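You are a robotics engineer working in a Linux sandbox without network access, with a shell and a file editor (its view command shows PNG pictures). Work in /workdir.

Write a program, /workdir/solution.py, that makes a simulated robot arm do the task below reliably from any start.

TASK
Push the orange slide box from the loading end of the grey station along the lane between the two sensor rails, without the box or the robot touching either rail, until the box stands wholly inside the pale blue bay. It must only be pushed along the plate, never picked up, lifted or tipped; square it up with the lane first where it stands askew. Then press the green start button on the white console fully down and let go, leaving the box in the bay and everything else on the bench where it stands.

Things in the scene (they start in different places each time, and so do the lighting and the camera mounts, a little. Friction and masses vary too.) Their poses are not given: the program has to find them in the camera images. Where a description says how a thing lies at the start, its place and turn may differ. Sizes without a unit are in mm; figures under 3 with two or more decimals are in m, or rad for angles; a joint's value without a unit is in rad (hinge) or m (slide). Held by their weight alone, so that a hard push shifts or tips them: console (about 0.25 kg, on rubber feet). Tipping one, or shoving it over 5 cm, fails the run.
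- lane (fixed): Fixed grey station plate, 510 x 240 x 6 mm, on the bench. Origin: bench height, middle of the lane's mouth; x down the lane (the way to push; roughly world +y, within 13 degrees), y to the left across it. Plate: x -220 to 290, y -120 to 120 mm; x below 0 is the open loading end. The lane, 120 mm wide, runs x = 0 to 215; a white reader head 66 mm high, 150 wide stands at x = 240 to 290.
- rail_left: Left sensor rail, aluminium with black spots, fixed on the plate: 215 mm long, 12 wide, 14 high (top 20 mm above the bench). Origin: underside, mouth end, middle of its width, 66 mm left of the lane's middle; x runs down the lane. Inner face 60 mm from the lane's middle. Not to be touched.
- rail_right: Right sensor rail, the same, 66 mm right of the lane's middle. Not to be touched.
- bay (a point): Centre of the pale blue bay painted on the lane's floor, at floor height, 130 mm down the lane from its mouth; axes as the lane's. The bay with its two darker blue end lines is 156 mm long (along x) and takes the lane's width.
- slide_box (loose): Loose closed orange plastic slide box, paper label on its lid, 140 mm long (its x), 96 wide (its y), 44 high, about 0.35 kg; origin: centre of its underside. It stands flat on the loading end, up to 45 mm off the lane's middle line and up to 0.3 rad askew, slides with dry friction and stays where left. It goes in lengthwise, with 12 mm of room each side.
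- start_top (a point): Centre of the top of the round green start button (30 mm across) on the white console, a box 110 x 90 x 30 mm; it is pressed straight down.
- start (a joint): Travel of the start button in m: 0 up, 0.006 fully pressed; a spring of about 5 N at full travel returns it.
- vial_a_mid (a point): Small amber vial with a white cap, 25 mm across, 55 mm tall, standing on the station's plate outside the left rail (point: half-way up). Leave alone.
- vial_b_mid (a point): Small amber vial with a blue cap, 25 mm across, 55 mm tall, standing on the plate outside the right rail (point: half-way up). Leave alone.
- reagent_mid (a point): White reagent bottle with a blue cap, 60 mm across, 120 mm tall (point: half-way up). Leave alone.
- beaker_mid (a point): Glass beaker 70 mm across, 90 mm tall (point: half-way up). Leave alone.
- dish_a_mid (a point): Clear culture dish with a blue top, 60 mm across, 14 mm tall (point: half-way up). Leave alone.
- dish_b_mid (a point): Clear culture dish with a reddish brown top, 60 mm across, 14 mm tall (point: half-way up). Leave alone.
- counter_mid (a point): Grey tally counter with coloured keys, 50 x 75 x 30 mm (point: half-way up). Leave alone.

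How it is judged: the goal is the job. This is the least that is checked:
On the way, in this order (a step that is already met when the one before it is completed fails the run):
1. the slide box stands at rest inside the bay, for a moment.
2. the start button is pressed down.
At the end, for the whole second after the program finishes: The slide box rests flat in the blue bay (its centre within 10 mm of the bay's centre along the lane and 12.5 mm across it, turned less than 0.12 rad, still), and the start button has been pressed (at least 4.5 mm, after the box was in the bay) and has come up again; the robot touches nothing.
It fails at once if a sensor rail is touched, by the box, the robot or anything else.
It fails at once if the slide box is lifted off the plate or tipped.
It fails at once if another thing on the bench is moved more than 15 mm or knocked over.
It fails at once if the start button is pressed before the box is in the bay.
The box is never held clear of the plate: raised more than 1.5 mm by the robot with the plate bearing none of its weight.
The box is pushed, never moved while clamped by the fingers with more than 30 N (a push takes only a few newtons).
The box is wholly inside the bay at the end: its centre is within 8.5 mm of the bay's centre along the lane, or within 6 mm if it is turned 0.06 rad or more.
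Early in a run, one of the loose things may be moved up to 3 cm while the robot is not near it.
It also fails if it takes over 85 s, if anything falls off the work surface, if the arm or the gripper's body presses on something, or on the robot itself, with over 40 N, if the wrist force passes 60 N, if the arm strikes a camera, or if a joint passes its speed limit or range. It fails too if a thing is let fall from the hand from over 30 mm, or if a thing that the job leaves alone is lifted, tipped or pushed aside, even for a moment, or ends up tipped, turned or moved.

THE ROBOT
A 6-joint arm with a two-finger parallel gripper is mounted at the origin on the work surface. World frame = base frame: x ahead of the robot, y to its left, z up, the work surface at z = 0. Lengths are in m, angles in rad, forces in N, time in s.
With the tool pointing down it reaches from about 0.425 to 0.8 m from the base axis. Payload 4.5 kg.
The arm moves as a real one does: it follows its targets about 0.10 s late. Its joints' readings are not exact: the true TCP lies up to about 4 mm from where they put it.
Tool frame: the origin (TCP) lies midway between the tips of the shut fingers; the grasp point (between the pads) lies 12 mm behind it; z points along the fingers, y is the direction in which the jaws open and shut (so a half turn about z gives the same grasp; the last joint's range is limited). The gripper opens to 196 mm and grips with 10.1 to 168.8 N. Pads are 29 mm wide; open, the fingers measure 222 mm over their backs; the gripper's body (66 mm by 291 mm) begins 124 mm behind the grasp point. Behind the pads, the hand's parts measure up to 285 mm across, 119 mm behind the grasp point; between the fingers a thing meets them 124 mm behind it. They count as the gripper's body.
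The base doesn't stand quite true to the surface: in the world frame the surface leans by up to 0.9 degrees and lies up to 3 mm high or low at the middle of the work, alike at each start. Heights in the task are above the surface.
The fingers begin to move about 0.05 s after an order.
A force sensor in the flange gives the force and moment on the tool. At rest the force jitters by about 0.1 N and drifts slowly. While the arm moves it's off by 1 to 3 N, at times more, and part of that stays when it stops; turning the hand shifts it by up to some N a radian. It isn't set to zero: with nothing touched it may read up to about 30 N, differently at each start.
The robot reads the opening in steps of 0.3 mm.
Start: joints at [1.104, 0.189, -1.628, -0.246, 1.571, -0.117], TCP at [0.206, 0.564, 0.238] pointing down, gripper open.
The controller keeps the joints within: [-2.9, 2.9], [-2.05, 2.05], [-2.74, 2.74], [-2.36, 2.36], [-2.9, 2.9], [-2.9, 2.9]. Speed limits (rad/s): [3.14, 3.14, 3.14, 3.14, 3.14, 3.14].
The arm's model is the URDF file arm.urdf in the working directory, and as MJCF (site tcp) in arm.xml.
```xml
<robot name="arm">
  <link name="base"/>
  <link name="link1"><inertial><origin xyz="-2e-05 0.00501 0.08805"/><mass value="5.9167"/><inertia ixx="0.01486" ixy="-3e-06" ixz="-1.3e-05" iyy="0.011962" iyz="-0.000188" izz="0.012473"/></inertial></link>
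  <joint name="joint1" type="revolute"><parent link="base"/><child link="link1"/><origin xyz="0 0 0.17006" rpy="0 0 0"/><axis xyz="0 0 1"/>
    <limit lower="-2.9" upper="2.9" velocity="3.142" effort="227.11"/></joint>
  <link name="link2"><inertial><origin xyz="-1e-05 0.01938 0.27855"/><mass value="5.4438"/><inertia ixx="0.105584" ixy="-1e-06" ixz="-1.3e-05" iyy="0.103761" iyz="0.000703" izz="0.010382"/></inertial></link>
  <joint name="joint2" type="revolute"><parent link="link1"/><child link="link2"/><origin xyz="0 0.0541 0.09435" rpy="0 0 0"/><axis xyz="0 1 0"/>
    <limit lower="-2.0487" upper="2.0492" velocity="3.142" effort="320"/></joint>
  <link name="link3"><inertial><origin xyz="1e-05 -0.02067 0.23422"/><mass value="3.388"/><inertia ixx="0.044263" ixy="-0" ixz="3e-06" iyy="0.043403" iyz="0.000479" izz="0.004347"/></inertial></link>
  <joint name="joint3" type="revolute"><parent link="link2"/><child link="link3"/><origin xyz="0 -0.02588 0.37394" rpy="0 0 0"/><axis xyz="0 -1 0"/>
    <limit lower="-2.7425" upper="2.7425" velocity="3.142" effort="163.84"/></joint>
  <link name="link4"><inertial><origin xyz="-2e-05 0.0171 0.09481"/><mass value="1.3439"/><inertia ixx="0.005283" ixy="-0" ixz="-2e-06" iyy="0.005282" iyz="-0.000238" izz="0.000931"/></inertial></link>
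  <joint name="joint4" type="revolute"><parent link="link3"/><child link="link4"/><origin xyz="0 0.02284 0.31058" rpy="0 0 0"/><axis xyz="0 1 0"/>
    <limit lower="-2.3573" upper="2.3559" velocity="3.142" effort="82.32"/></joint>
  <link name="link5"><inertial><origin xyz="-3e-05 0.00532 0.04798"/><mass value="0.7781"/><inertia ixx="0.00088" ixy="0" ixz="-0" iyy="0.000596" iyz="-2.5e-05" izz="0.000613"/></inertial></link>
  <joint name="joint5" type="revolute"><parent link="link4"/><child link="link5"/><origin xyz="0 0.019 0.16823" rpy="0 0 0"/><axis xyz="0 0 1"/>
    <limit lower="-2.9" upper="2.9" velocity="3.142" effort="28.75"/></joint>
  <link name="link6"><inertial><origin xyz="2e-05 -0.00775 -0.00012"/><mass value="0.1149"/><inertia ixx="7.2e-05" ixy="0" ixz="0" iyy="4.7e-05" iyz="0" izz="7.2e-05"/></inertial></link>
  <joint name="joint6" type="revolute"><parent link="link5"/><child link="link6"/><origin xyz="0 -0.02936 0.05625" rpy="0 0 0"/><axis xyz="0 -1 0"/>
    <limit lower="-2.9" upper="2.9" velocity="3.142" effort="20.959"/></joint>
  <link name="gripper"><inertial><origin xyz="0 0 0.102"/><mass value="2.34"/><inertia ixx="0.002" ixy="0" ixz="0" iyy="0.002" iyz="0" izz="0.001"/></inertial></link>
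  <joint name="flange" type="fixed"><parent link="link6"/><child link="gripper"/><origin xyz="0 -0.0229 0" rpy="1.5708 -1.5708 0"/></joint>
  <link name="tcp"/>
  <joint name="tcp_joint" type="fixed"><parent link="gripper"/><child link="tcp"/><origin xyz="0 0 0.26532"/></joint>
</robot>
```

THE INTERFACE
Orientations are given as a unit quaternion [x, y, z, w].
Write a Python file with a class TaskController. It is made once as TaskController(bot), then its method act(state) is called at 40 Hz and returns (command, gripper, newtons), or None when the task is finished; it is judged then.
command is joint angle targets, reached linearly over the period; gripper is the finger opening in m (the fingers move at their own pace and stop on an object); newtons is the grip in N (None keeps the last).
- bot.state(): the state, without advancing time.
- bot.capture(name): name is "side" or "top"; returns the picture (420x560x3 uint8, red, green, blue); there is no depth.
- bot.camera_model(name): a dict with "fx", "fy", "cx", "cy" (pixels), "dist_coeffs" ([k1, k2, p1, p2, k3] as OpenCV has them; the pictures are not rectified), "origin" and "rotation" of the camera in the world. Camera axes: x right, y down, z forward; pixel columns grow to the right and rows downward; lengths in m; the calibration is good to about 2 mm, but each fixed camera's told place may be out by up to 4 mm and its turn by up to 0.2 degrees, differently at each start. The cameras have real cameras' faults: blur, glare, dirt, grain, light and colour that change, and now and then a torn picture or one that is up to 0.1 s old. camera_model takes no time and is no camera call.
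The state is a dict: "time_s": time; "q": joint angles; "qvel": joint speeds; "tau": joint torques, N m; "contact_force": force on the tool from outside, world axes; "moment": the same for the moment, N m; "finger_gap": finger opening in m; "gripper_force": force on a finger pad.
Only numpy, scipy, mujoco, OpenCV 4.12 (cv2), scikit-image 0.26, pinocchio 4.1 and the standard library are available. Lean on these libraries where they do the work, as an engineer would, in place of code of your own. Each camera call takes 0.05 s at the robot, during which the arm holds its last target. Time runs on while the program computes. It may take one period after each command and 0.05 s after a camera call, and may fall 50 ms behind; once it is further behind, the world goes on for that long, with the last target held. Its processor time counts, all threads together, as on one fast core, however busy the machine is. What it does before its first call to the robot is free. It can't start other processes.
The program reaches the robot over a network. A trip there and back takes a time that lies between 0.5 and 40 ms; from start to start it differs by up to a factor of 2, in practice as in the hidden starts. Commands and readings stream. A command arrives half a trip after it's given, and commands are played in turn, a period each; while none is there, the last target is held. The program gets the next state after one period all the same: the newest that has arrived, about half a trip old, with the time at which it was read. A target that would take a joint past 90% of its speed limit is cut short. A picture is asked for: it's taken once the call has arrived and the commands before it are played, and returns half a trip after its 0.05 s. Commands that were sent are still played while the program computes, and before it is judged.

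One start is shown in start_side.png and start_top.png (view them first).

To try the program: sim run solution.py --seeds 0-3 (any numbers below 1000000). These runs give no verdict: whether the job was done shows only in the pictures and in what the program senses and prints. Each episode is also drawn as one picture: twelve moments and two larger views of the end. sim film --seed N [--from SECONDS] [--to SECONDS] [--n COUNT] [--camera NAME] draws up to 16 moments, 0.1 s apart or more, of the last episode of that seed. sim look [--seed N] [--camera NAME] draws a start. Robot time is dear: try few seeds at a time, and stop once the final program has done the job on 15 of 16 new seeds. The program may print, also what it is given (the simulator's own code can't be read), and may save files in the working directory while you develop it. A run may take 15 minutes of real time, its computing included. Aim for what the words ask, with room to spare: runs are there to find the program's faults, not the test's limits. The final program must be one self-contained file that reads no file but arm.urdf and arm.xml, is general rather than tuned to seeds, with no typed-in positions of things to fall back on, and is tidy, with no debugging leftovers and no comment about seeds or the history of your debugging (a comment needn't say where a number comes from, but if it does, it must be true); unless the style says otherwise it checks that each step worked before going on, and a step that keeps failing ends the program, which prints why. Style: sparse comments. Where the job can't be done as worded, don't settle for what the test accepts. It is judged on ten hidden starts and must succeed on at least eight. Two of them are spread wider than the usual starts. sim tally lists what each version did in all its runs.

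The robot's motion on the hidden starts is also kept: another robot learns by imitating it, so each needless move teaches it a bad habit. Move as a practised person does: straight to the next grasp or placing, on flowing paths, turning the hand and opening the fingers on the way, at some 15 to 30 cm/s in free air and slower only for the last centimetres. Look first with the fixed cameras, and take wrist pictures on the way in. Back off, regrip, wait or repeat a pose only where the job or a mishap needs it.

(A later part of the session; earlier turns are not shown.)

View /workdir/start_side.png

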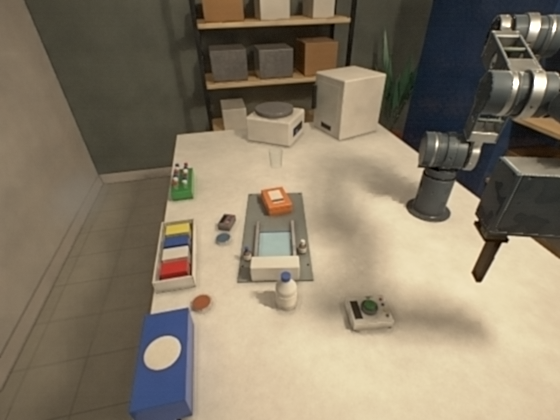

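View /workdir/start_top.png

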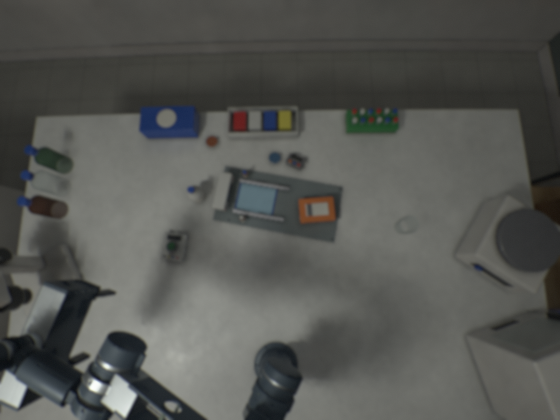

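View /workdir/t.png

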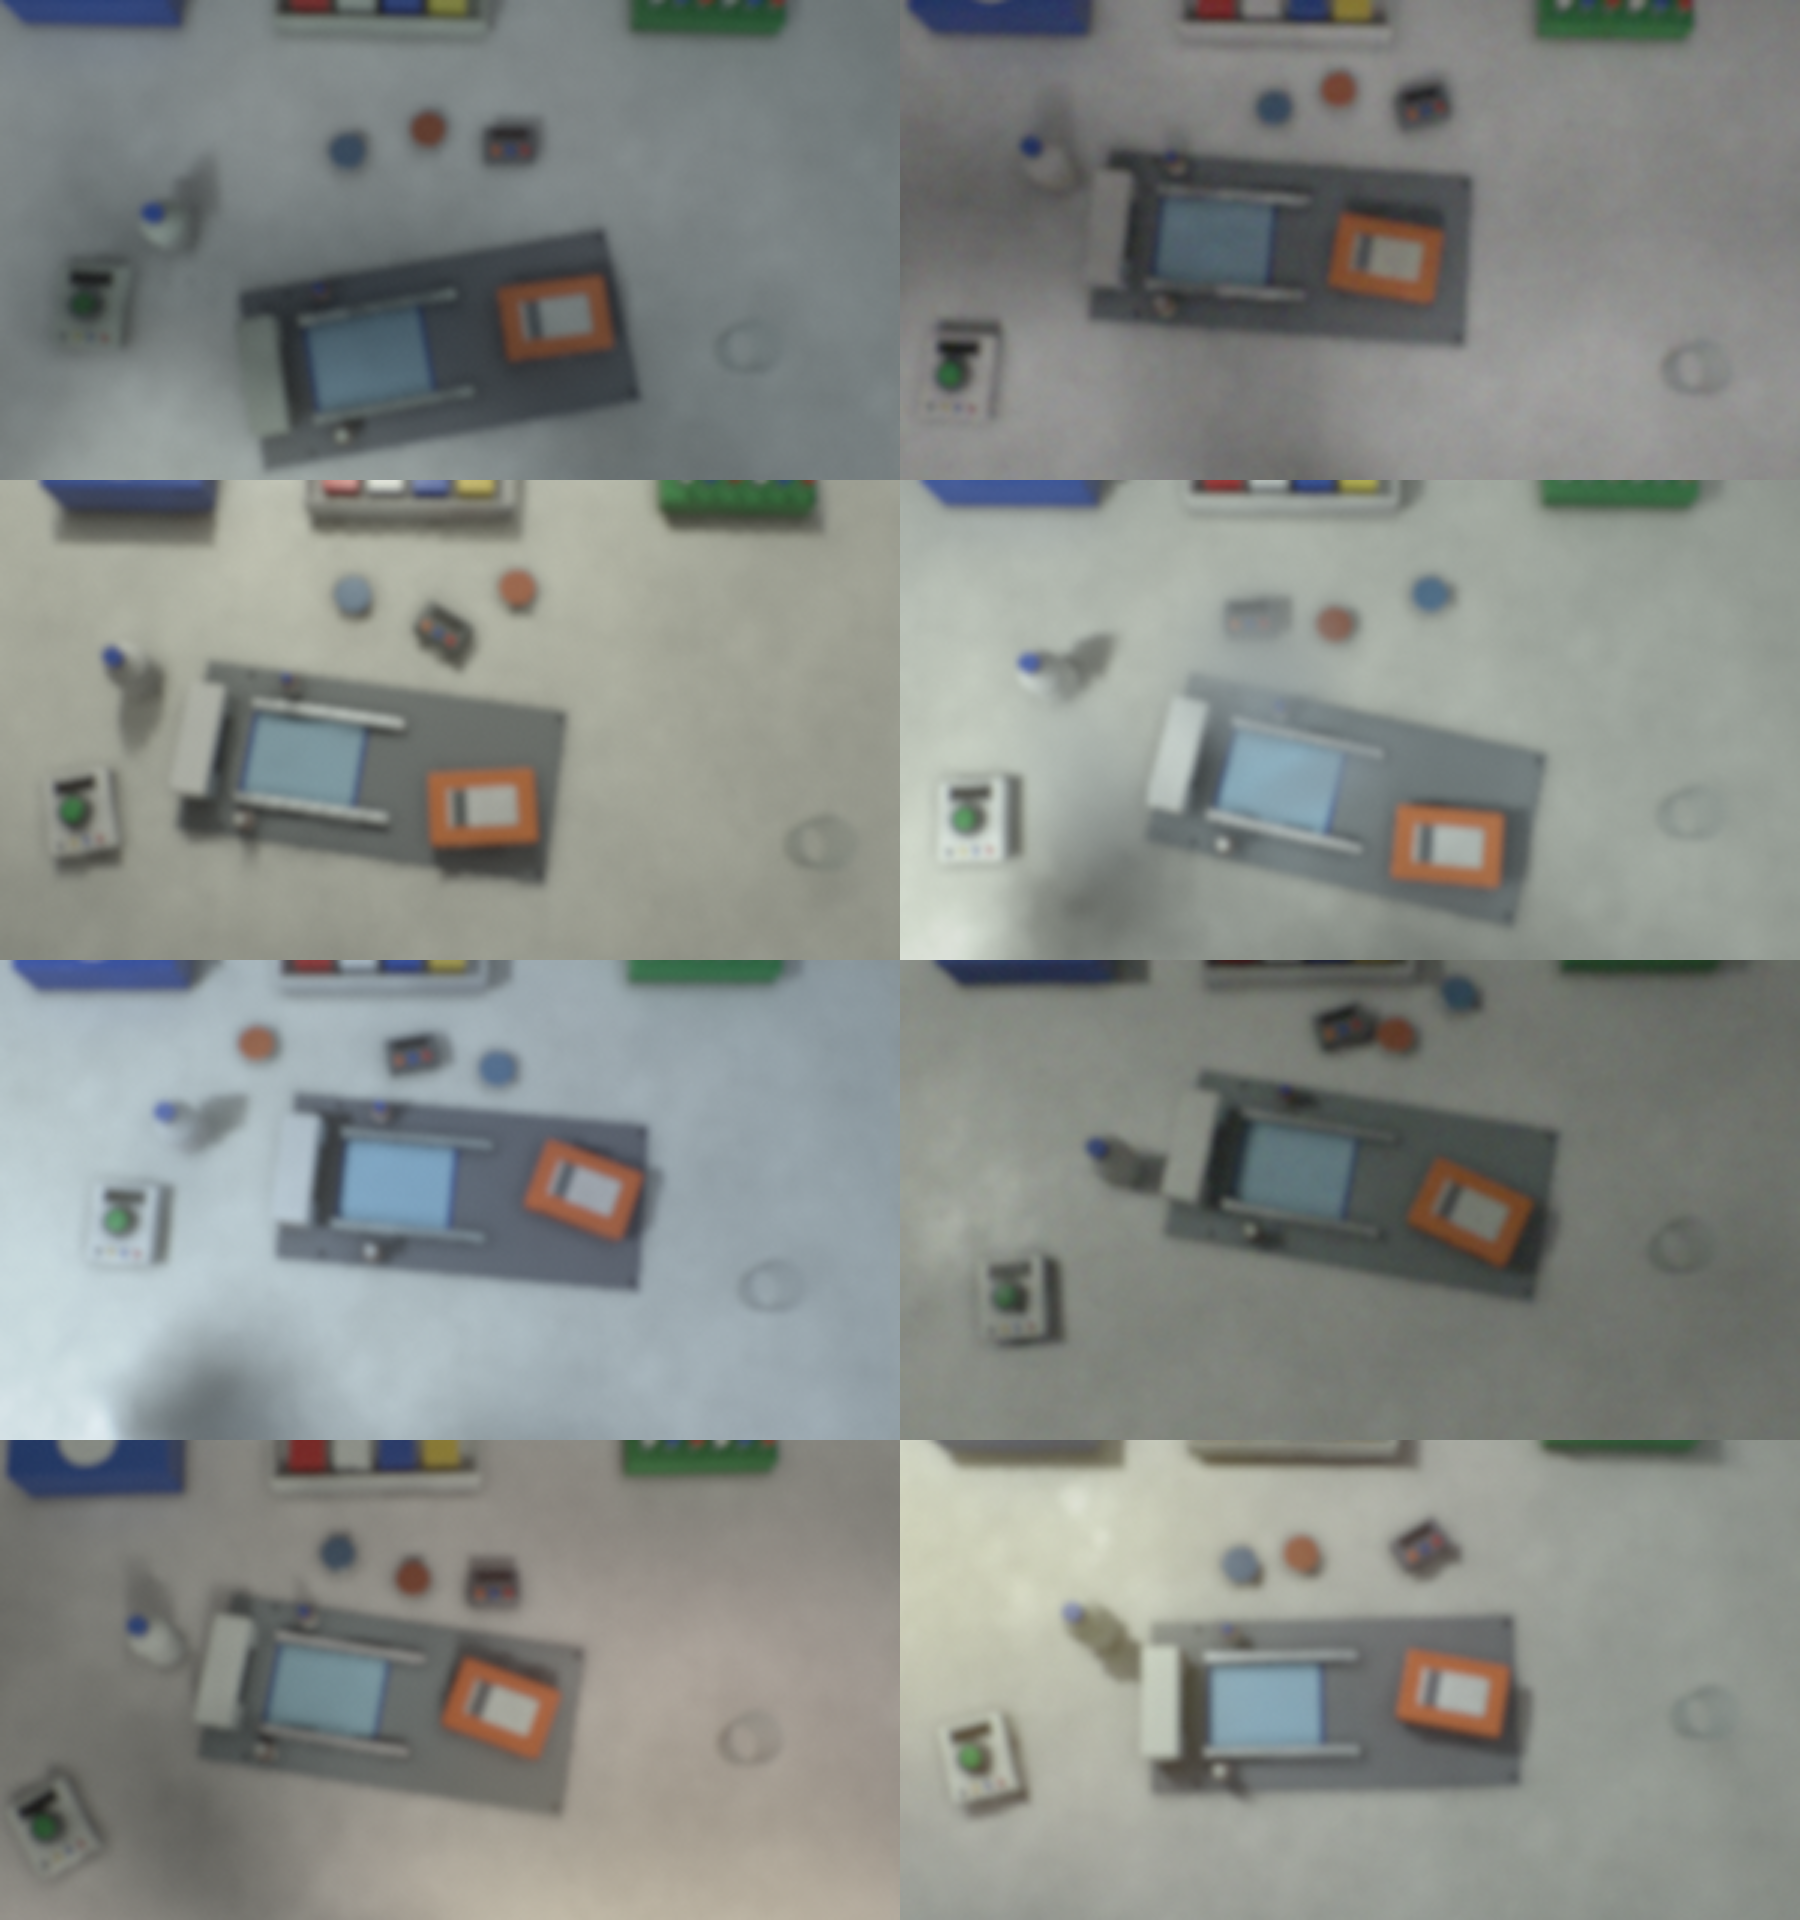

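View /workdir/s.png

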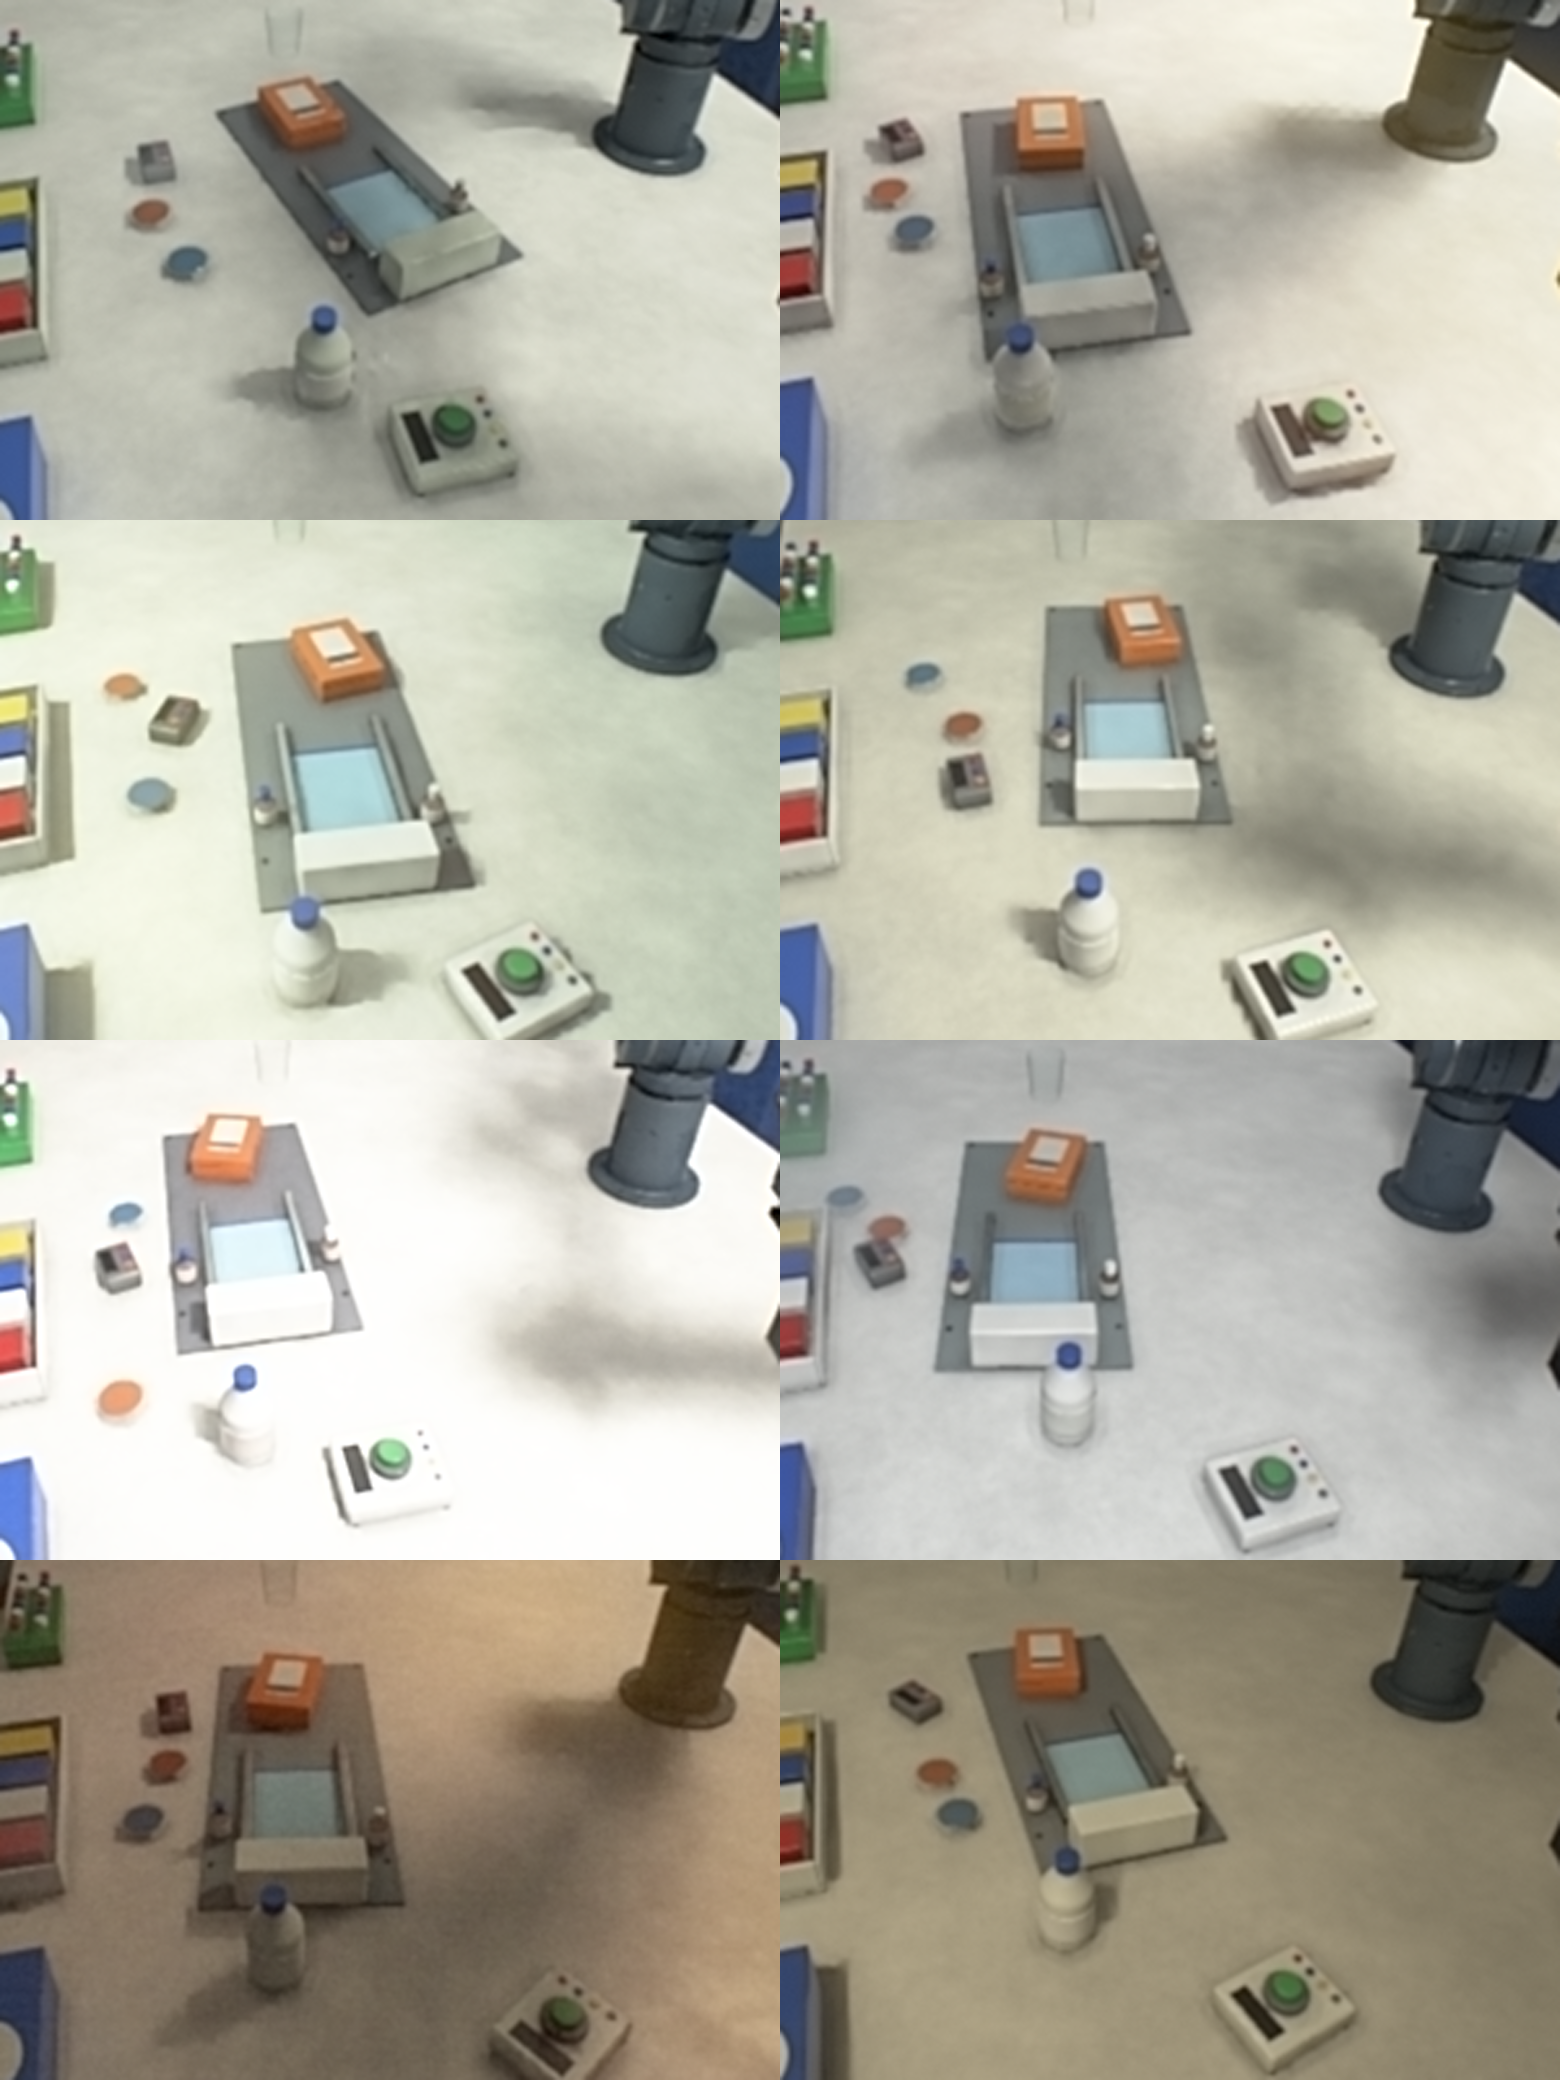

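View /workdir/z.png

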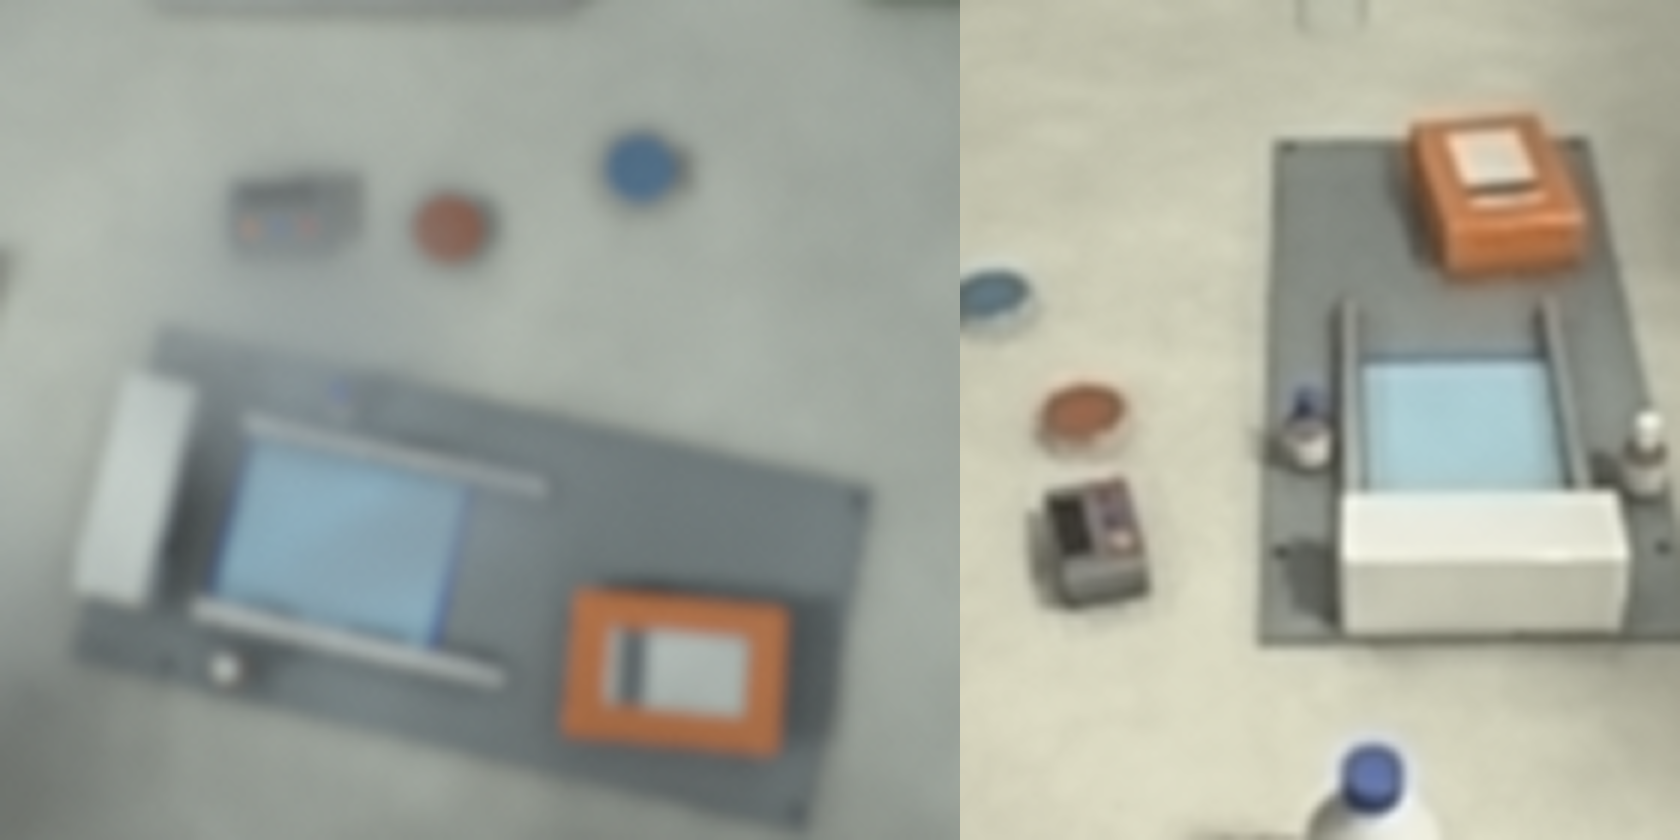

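```bash
cd /workdir; sed 's/range(4)/range(40)/; s#data/g#data/h#; s/print(k.*/print(k)/' grab.py > grab2.py; sim run grab2.py --seeds 8-9; cat > v2.py <<'E'
import pickle,glob,cv2,numpy as np,mujoco
np.set_printoptions(precision=2,suppress=True,linewidth=200)
W=[]
for f in sorted(glob.glob('data/h*.pkl')):
    d=pickle.load(open(f,'rb'))
    for n in('side','top'):
        I=np.array(d['img'][n],np.float32); M=np.median(I,0)
        e=np.array([np.abs(cv2.GaussianBlur(i*M.mean((0,1))/i.mean((0,1))-M,(0,0),1)).mean((1,2)).max() for i in I]); print(n,e)
        print(np.array([cv2.phaseCorrelate(M.mean(2),i.mean(2))[0] for i in I]).std(0), I.mean((1,2,3))[::4])
        i=I[e.argmax()]; W.append(np.hstack([i,128+4*(i-M)]))
cv2.imwrite('z.png',np.vstack(W)[...,::-1])
m=mujoco.MjModel.from_xml_path('arm.xml');D=mujoco.MjData(m);D.qpos[:]=d['st']['q'];mujoco.mj_forward(m,D);print(D.site_xpos,D.site_xmat.reshape(3,3))
E
python3 v2.py
```

View /workdir/z.png

```text
seed 8: ran (8.56 s, 0.06 s of it while the program computed)
  peaks (forces smoothed over 0.04 s; joint_speed as a share of its limit): {'wrist_N': 0.05, 'joint_speed': 0.0}
  printed:
    0.02998
seed 9: ran (8.5 s)
  peaks (forces smoothed over 0.04 s; joint_speed as a share of its limit): {'wrist_N': 0.05, 'joint_speed': 0.0}
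  printed:
    0.05148
2 run
side [0.41 0.27 0.95 0.24 0.24 0.85 0.22 0.23 0.56 0.23 0.22 0.47 0.27 0.26 0.28 0.38 0.39 0.23 0.28 0.21 0.23 0.75 0.5  0.36 0.19 0.45 0.19 0.25 0.24 0.21 0.24 0.65 0.23 0.21 0.46 0.48 0.23 0.75 0.79
 0.29]
[0. 0.] [117.85 117.85 116.92 117.84 117.32 117.87 117.87 117.83 117.94 117.87]
top [7.35 6.52 7.48 7.65 8.69 7.34 8.   7.68 8.49 7.59 8.97 8.33 9.68 8.97 9.62 9.37 7.79 9.48 7.91 9.69 8.08 9.25 7.92 9.79 7.85 9.54 9.74 9.5  9.65 9.53 9.58 7.9  9.57 7.54 9.79 7.43 9.04 7.11 8.98
 6.81]
[0.01 0.01] [59.99 65.14 64.39 68.34 65.06 64.32 64.88 64.88 64.86 62.11]
side [1.67 1.91 1.85 1.64 2.   1.79 1.94 1.92 2.13 1.9  1.95 1.87 2.02 1.91 2.06 1.95 2.06 1.96 1.81 1.94 1.86 1.92 1.82 2.08 1.8  2.05 1.74 2.04 1.92 2.01 1.9  1.91 2.2  1.77 1.79 1.71 1.75 1.65 1.97
 1.58]
[0. 0.] [131.48 128.39 128.07 130.11 130.14 129.9  129.83 129.77 127.88 129.88]
top [2.42 2.34 2.54 2.64 2.37 2.74 2.9  2.52 2.24 2.41 2.45 2.47 2.51 2.64 2.42 2.53 2.19 2.81 2.99 2.29 2.93 3.46 2.49 2.26 4.   2.77 2.56 2.17 3.32 2.27 2.64 2.95 2.38 2.24 2.96 2.37 2.28 2.19 2.05
 2.77]
[0.01 0.01] [175.3  175.22 175.16 176.24 175.03 179.37 176.75 182.09 175.27 175.26]
[[0.21 0.56 0.24]] [[ 0.34  0.94 -0.  ]
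 [ 0.94 -0.34 -0.  ]
 [-0.   -0.   -1.  ]]
[ WARN:0@4.750] global loadsave.cpp:1063 imwrite_ Unsupported depth image for selected encoder is fallbacked to CV_8U.
```

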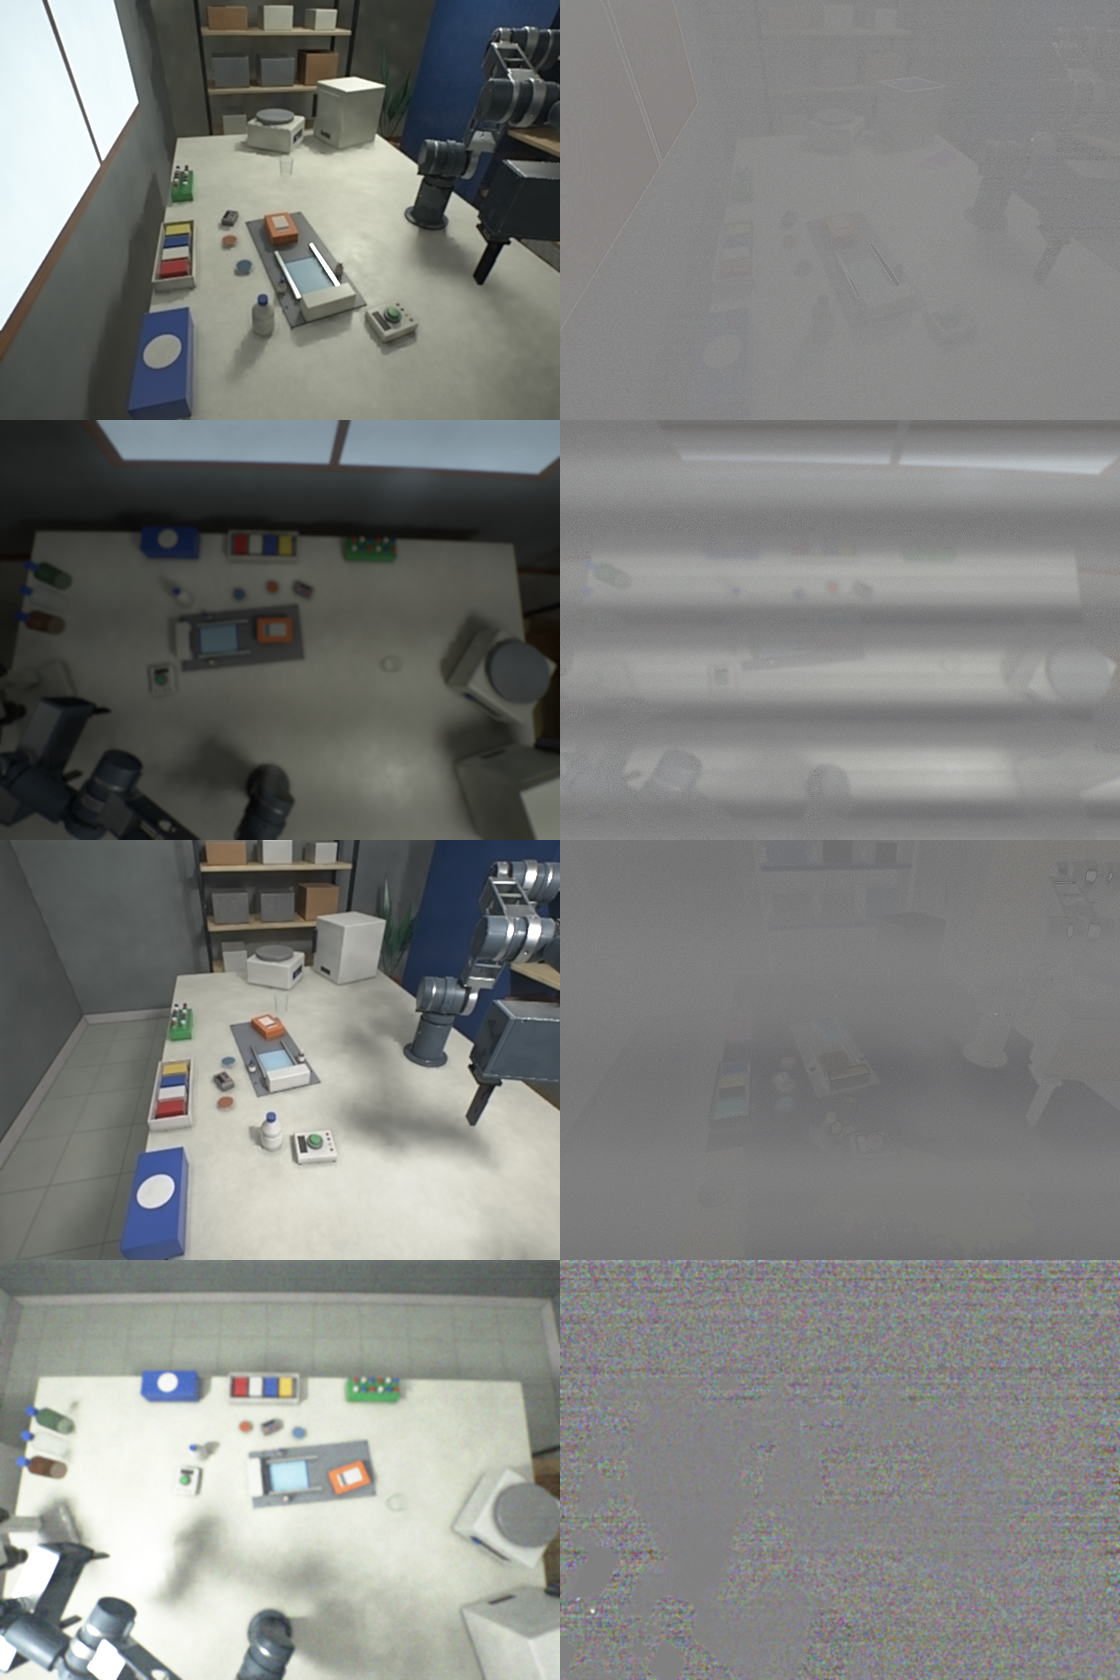

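```bash
cd /workdir; sed 's/range(4)/range(2)/; s#data/g#data/k#; s/print(k.*/print(k)/' grab.py > grab2.py; sim run grab2.py --seeds 10-21 | tail -1
cat > vis.py <<'E'
"""Push the slide box down the lane into the bay, then press the start button."""
import cv2
import mujoco
import numpy as np
from scipy.interpolate import BSpline
from scipy.ndimage import gaussian_filter1d, map_coordinates
from scipy.optimize import least_squares
from scipy.spatial.transform import Rotation

cv2.setNumThreads(1)

# Sizes, in the lane's frame. A block is (lowest corner, highest corner).
FLOOR = 0.006
PLATE = np.array([[-0.220, -0.120, 0.0], [0.290, 0.120, FLOOR]])
HEAD = np.array([[0.240, -0.075, 0.0], [0.290, 0.075, 0.066]])
BAY = np.array([[0.052, -0.060, FLOOR], [0.208, 0.060, FLOOR]])
BOX = np.array([[-0.070, -0.048, FLOOR], [0.070, 0.048, FLOOR + 0.044]])
BOX_HALF_LENGTH, BOX_HALF_WIDTH, BOX_TOP = BOX[1]
BAY_X = 0.130
LANE_HALF_WIDTH = 0.060
RAIL_LENGTH, RAIL_Y, RAIL_TOP = 0.215, 0.066, 0.020
BUTTON_RADIUS = 0.015

GREY = np.float32([1, 1, 1]) / 3
BLUE = np.float32([-1, 0, 1])
ORANGE = np.float32([1, -0.5, -0.5])
GREEN = np.float32([-0.6, 1, -0.4])


class Failure(Exception):
    pass


def turn(yaw):
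    c, s = np.cos(yaw), np.sin(yaw)
    return np.array([[c, -s, 0], [s, c, 0], [0, 0, 1]])


def place(pose, points):
    """Points of a body standing at pose (x, y, yaw)."""
    return np.asarray(points) @ turn(pose[2]).T + [pose[0], pose[1], 0]


class Frame:
    def __init__(self, rotation, origin):
        self.rotation, self.origin = rotation, np.asarray(origin, float)

    def outward(self, points):
        return points @ self.rotation.T + self.origin

    def inward(self, points):
        return (points - self.origin) @ self.rotation


class Camera(Frame):
    def __init__(self, rotation, origin, matrix, distortion):
        super().__init__(rotation, origin)
        self.matrix, self.distortion = matrix, distortion

    @classmethod
    def from_model(cls, m):
        matrix = np.array([[m["fx"], 0, m["cx"]], [0, m["fy"], m["cy"]], [0, 0, 1]])
        rotation = Rotation.from_quat(m["rotation"]).as_matrix()
        return cls(rotation, m["origin"], matrix, np.asarray(m["dist_coeffs"], float))

    def corrected(self, error):
        rotation = cv2.Rodrigues(error[3:])[0] @ self.rotation
        return Camera(rotation, self.origin + error[:3], self.matrix, self.distortion)

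    def within(self, frame):
        rotation = frame.rotation.T @ self.rotation
        return Camera(rotation, frame.inward(self.origin), self.matrix, self.distortion)

    def project(self, points):
        local, zero = self.inward(points).reshape(-1, 3), np.zeros(3)
        return cv2.projectPoints(local, zero, zero, self.matrix, self.distortion)[0][:, 0]

    def at_height(self, pixel, z):
        xy = cv2.undistortPoints(np.float64([[pixel]]), self.matrix, self.distortion)[0, 0]
        ray = self.rotation @ [*xy, 1]
        return self.origin + ray * (z - self.origin[2]) / ray[2]

    def plan_view(self, image, low, high, z, cell):
        """The picture resampled on a level plane: columns along x, rows along y."""
        plane = np.column_stack([[cell, 0, 0], [0, cell, 0], [*low, z] - self.origin])
        size = np.round(np.subtract(high, low) / cell).astype(int).tolist()
        maps = cv2.initUndistortRectifyMap(self.matrix, self.distortion, np.linalg.inv(self.rotation.T @ plane),
                                           np.eye(3), size, cv2.CV_32FC1)
        return cv2.remap(image, *maps, cv2.INTER_LINEAR, borderMode=cv2.BORDER_REPLICATE)


def best_match(view, template, yaws):
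    """Score, centre (in cells) and turn of the best match of a square template."""
    middle = (len(template) - 1) / 2
    matches = []
    for yaw in yaws:
        warp = cv2.getRotationMatrix2D((middle, middle), -np.degrees(yaw), 1)
        turned = cv2.warpAffine(template, warp, template.shape[:2], borderMode=cv2.BORDER_REPLICATE)
        _, score, _, corner = cv2.minMaxLoc(cv2.matchTemplate(view, turned, cv2.TM_CCOEFF_NORMED))
        matches.append((score, np.add(corner, middle), yaw))
    return max(matches, key=lambda match: match[0])


def edge_points(segments, spacing):
    """Points along the segments, clear of their ends, and the direction at each."""
    points, directions = [], []
    for a, b in np.asarray(segments, float):
        length = np.linalg.norm(b - a)
        along = np.linspace(0.012, length - 0.012, max(2, int(length / spacing) - 2))
        points.append(a + np.outer(along, b - a) / length)
        directions.append(np.tile((b - a) / length, (len(along), 1)))
    return np.vstack(points), np.vstack(directions)


def corners(block):
    return np.array([[x, y, z] for x in block[:, 0] for y in block[:, 1] for z in np.unique(block[:, 2])])


def outline(camera, block, pose=(0, 0, 0)):
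    """The edges that bound a block's picture, in the block's own frame."""
    points = corners(block)
    hull = cv2.convexHull(np.float32(camera.project(place(pose, points))), returnPoints=False)[:, 0]
    return np.stack([points[hull], points[np.roll(hull, -1)]], axis=1)


def hidden(camera, points, block, pose=(0, 0, 0), margin=0.005):
    """Which points have the block between them and the camera."""
    frame = Frame(turn(pose[2]), [pose[0], pose[1], 0])
    start = frame.inward(points)
    ray = frame.inward(camera.origin) - start + 1e-12
    a, b = (block[0] - margin - start) / ray, (block[1] + margin - start) / ray
    return np.maximum(np.minimum(a, b).max(1), 0) < np.maximum(a, b).min(1)


def find_edges(camera, channel, points, directions, reach, ridge=False):
    """Look across each point's edge for the steepest inward rise, or for a bright ridge.

    Returns the pixels found, the normals searched along and the strengths (0 for none).
    """
    pixels = camera.project(points)
    tangents = camera.project(points + 0.001 * directions) - pixels
    normals = tangents[:, ::-1] * [-1, 1] / np.linalg.norm(tangents, axis=1, keepdims=True)
    step, border = 0.25, 10
    offsets = np.arange(-reach / step - border, reach / step + border + 1) * step
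    samples = pixels[:, None] + offsets[:, None] * normals[:, None]
    profile = map_coordinates(channel, [samples[..., 1], samples[..., 0]], order=1, mode="nearest")
    if ridge:
        profile -= profile.mean(1, keepdims=True)
        response = -gaussian_filter1d(profile, 4, order=2)
    else:
        response = gaussian_filter1d(profile, 3, order=1)
    peak = response[:, border:-border].argmax(1) + border
    before, top, after = (response[np.arange(len(peak)), peak + k] for k in (-1, 0, 1))
    shift = np.clip((after - before) / (2 * (2 * top - before - after) + 1e-9), -1, 1)
    strength = np.where((top >= before) & (top >= after), np.maximum(top, 0), 0)
    return pixels + (offsets[peak] + step * shift)[:, None] * normals, normals, strength


def rough_lane(camera, image):
    """World (x, y, yaw) of the lane: a dark plate with a blue bay, somewhere within reach."""
    low, high, cell = np.array([0.1, -0.65]), np.array([1.1, 0.7]), 0.01
    view = camera.plan_view(cv2.GaussianBlur(image, (0, 0), 1), low, high, FLOOR, cell) + 5
    features = np.dstack([np.log(view @ GREY), 2 * (view @ BLUE) / (view @ GREY)])
    features -= cv2.GaussianBlur(features, (0, 0), 12)
    features[..., 1] = np.clip(features[..., 1], 0, 0.8)
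    middle = PLATE.mean(0)
    x, y = np.meshgrid(*[np.arange(-30, 31) * cell + m for m in middle[:2]])

    def inside(block):
        return (x > block[0, 0]) & (x < block[1, 0]) & (abs(y) < block[1, 1])

    dark = inside(PLATE) & ~inside(BAY) & ~inside(HEAD)
    template = np.float32(np.dstack([-0.5 * dark, 0.7 * inside(BAY)]))
    _, centre, yaw = best_match(features, template, np.pi / 2 + np.radians(np.arange(-24, 25, 2)))
    return np.array([*(low + centre * cell - (turn(yaw) @ middle)[:2]), yaw])


def station_edges(camera, image, reach):
    """Points of the plate's rim, the bay's ends and the rails, with their pixels and normals."""
    grey, blue = image @ GREY, image @ BLUE
    ends = [s for s in outline(camera, BAY) if s[0, 0] == s[1, 0]]
    groups = [(outline(camera, PLATE), grey, False), (ends, blue, False)]
    if camera.rotation[2, 2] < -0.9:  # only from above do the rails always show as bright lines
        rails = [[(0, y, RAIL_TOP), (RAIL_LENGTH, y, RAIL_TOP)] for y in (-RAIL_Y, RAIL_Y)]
        groups.append((rails, image[..., 0], True))
    found = []
    for segments, channel, ridge in groups:
        points, directions = edge_points(segments, 0.012)
        pixels, normals, strength = find_edges(camera, channel, points, directions, reach, ridge)
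        seen = ~hidden(camera, points, HEAD)
        seen &= strength > 0.4 * np.median(strength[seen])
        found.append((points[seen], pixels[seen], normals[seen]))
    return [np.vstack(part) for part in zip(*found)]


def edge_errors(camera, points, pixels, normals):
    return ((camera.project(points) - pixels) * normals).sum(1)


def find_lane(cameras, images):
    """The lane's frame in the world, and the cameras in that frame, fitted so that both agree."""
    x, y, yaw = rough_lane(cameras["top"], images["top"])
    # Unknowns: the lane's place, lean and turn, then each camera's error in place and turn.
    spread = np.array([0.1, 0.1, 0.003, 0.008, 0.008, 0.1] + 2 * (3 * [0.0025] + 3 * [0.002]))

    def unpack(p):
        p = p * spread
        lane = Frame(cv2.Rodrigues(np.array([p[3], p[4], 0]))[0] @ turn(yaw + p[5]), p[:3] + [x, y, 0])
        return lane, {name: cameras[name].corrected(error).within(lane)
                      for name, error in zip(cameras, p[6:].reshape(2, 6))}

    def errors(p):
        return np.concatenate([edge_errors(camera, *edges[name]) for name, camera in unpack(p)[1].items()])

    def cost(p, scale):
        e = errors(p) / scale
        return np.concatenate([0.7 * np.sign(e) * np.sqrt(np.log1p(e * e)), p])

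    p = np.zeros(len(spread))
    for reach, scale in ((7, 1.5), (3, 0.6), (2, 0.4)):
        edges = {name: station_edges(camera, images[name], reach) for name, camera in unpack(p)[1].items()}
        p = least_squares(cost, p, args=(scale,), method="lm", ftol=1e-3).x
    if (abs(errors(p)) < 0.8).sum() < 150:
        raise Failure("cannot find the station in the pictures")
    find_lane.dbg = p*spread, edges, (abs(errors(p)) < 0.8).sum() #DBG
    return unpack(p)


def rough_box(camera, image):
    """Lane (x, y, yaw) of the orange patch that best matches the box's outline."""
    low, high, cell = np.array([-0.32, -0.22]), np.array([0.3, 0.22]), 0.005
    view = camera.plan_view(image, low, high, BOX[:, 2].mean(), cell)
    orange = (view @ ORANGE) / (view @ GREY + 10)
    mask = np.uint8(orange > np.percentile(orange, [50, 98.5]).mean())
    contours = cv2.findContours(mask, cv2.RETR_EXTERNAL, cv2.CHAIN_APPROX_SIMPLE)[0]
    ...
    patch = np.zeros(mask.shape, np.float32)
    cv2.drawContours(patch, contours, -1, 1, cv2.FILLED)
    x, y = np.meshgrid(*2 * [np.arange(-20, 21) * cell])
    template = np.float32((abs(x) < BOX_HALF_LENGTH + cell) & (abs(y) < BOX_HALF_WIDTH + cell))
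    _, centre, yaw = best_match(patch, template, np.linspace(-0.6, 0.6, 13))
    return np.array([*(low + centre * cell), yaw])


def fit_box(cameras, images, pose, screens):
    """Lane (x, y, yaw) of the box from its orange outline; screens are (block, pose) that may hide it."""
    def errors(p):
        return np.concatenate([edge_errors(camera, place(p, points), pixels, normals)
                               for camera, points, pixels, normals in edges])

    channels = {name: image @ ORANGE for name, image in images.items()}
    for reach, scale in ((6, 1.5), (3, 0.6), (2, 0.4)):
        edges, sought = [], 0
        for name, channel in channels.items():
            camera = cameras[name]
            points, directions = edge_points(outline(camera, BOX, pose), 0.006)
            placed = place(pose, points)
            pixels, normals, strength = find_edges(camera, channel, placed, directions @ turn(pose[2]).T, reach)
            seen = ~np.any([hidden(camera, placed, *screen) for screen in screens], axis=0)
            sought += seen.sum()
            seen &= strength > max(0.35 * np.percentile(strength, 75), 0.5)
            if seen.sum() < 12:
                raise Failure("cannot see the slide box")
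            edges.append((camera, points[seen], pixels[seen], normals[seen]))
        pose = least_squares(errors, pose, loss="cauchy", f_scale=scale, x_scale=[1, 1, 15], ftol=1e-3).x
    fit_box.dbg = edges, (abs(errors(pose)) < 1).sum()/sought, errors(pose) #DBG
    if (abs(errors(pose)) < 1).sum() < 0.6 * sought:
        raise Failure("the slide box's outline does not fit the picture")
    return pose


def green_spots(camera, image):
    """Centres (pixels) of the green patches."""
    smooth = cv2.GaussianBlur(image, (0, 0), 1)
    smooth *= (smooth @ GREY).mean() / np.float32(cv2.mean(smooth)[:3])
    green = smooth @ GREEN
    purity = (smooth[..., 1] - np.maximum(smooth[..., 0], smooth[..., 2])) / (smooth @ GREY + 10)
    stats = cv2.connectedComponentsWithStats(np.uint8(purity > 0.08))[2]
    spots = []
    for left, top, width, height, area in stats[1:]:
        if 12 < area < 700 and min(left, top) > 3:
            patch = green[top - 3:top + height + 3, left - 3:left + width + 3]
            moments = cv2.moments(np.clip(patch / patch.max(), 0.4, 0.6) - np.float32(0.4))
            centre = np.array([moments["m10"], moments["m01"]]) / moments["m00"] + [left - 3, top - 3]
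            spots.append((centre, np.sqrt(moments["m00"] / 0.2 / np.pi)))
    return spots
E
cat > t1.py <<'E'
import pickle,glob,time
from vis import *
np.set_printoptions(precision=1,suppress=True,linewidth=200)
P=[];T=[];DD=[];RES={}
for f in sorted(glob.glob('data/[ghk]*.pkl')):
    d=pickle.load(open(f,'rb'))
    cams={n:Camera.from_model(m) for n,m in d['cam'].items()}
    im={n:np.float32(v[0]) for n,v in d['img'].items()}
    t=time.process_time(); lane,C=find_lane(cams,im); t1=time.process_time()
    p,edges,n=find_lane.dbg;P.append(p)
    for k in edges:
        e=edge_errors(C[k],*edges[k]);q=edges[k][0]
        for nm,ax,v in(('rear',0,-.22),('front',0,.29),('L',1,.12),('R',1,-.12),('b0',0,.052),('b1',0,.208),('rl',1,.066),('rr',1,-.066)):
            s=abs(q[:,ax]-v)<1e-7
            if s.sum()>2:RES.setdefault((k,nm),[]).append(np.median(e[s]))
    B={}
    for k in im:
        t2=time.process_time();r=rough_box(C[k],im[k]);B[k]=fit_box(C,{k:im[k]},r,[(HEAD,)]);t3=time.process_time()
        if k=='side':rs=r-B[k];fr=fit_box.dbg[1]
        q=fit_box.dbg[0][0][1];e=fit_box.dbg[2]
        for nm,ax,v in(('Brear',0,-.07),('Bfront',0,.07),('BL',1,.048),('BR',1,-.048)):
          for z in BOX[:,2]:
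            s=(abs(q[:,ax]-v)<1e-7)&(abs(q[:,2]-z)<1e-7)
            if s.sum()>2:RES.setdefault((k,nm,float(z)),[]).append(np.median(e[s]))
    DD.append(B['side']-B['top'])
    print(f[5:13],lane.origin*1e3,n,p[[0,1,5]]*1e3,B['top']*1e3,DD[-1]*1e3,rs*1e3,'%.2f t %.3f %.3f'%(fr,t1-t,t3-t2))
    for k in im: print('      ',k,[(lane.outward(C[k].at_height(c,.045))[:2]*1e3,round(float(r),1)) for c,r in green_spots(C[k],im[k])])
    row=[]
    for k in im:
        c=C[k].project(np.array([[.03,0,0]]))[0].astype(int)-[75,55];S=5
        v=cv2.resize(d['img'][k][0][c[1]:c[1]+110,c[0]:c[0]+150,::-1],None,fx=S,fy=S,interpolation=cv2.INTER_CUBIC)
        for bl,po in((PLATE,(0,0,0)),(HEAD,(0,0,0)),(BAY,(0,0,0)),(BOX,B[k]),(np.array([[0,.06,.02],[.215,.072,.02]]),(0,0,0)),(np.array([[0,-.072,.02],[.215,-.06,.02]]),(0,0,0))):
            u=(C[k].project(place(po,outline(C[k],bl,po)[:,0]))-c+.5)*S-.5
            cv2.polylines(v,[np.int32(u*16)],True,(0,255,0),1,cv2.LINE_AA,4)
        row.append(v)
    T.append(np.hstack(row))
print(np.mean(P,0)*1e3,np.std(P,0)*1e3,np.mean(DD,0)*1e3,np.std(DD,0)*1e3,sep='\n')
for k,v in RES.items():print(k,len(v),'%.2f %.2f'%(np.mean(v),np.std(v)))
cv2.imwrite('z.png',np.vstack([T[i] for i in(0,3,6)]))
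E
python3 t1.py | sed 's/array//g'
```

View /workdir/z.png

```text
12 run
Traceback (most recent call last):
  File "/workdir/t1.py", line 9, in <module>
    t=time.process_time(); lane,C=find_lane(cams,im); t1=time.process_time()
                                  ~~~~~~~~~^^^^^^^^^
  File "/workdir/vis.py", line 224, in find_lane
    raise Failure("cannot find the station in the pictures")
vis.Failure: cannot find the station in the pictures
```

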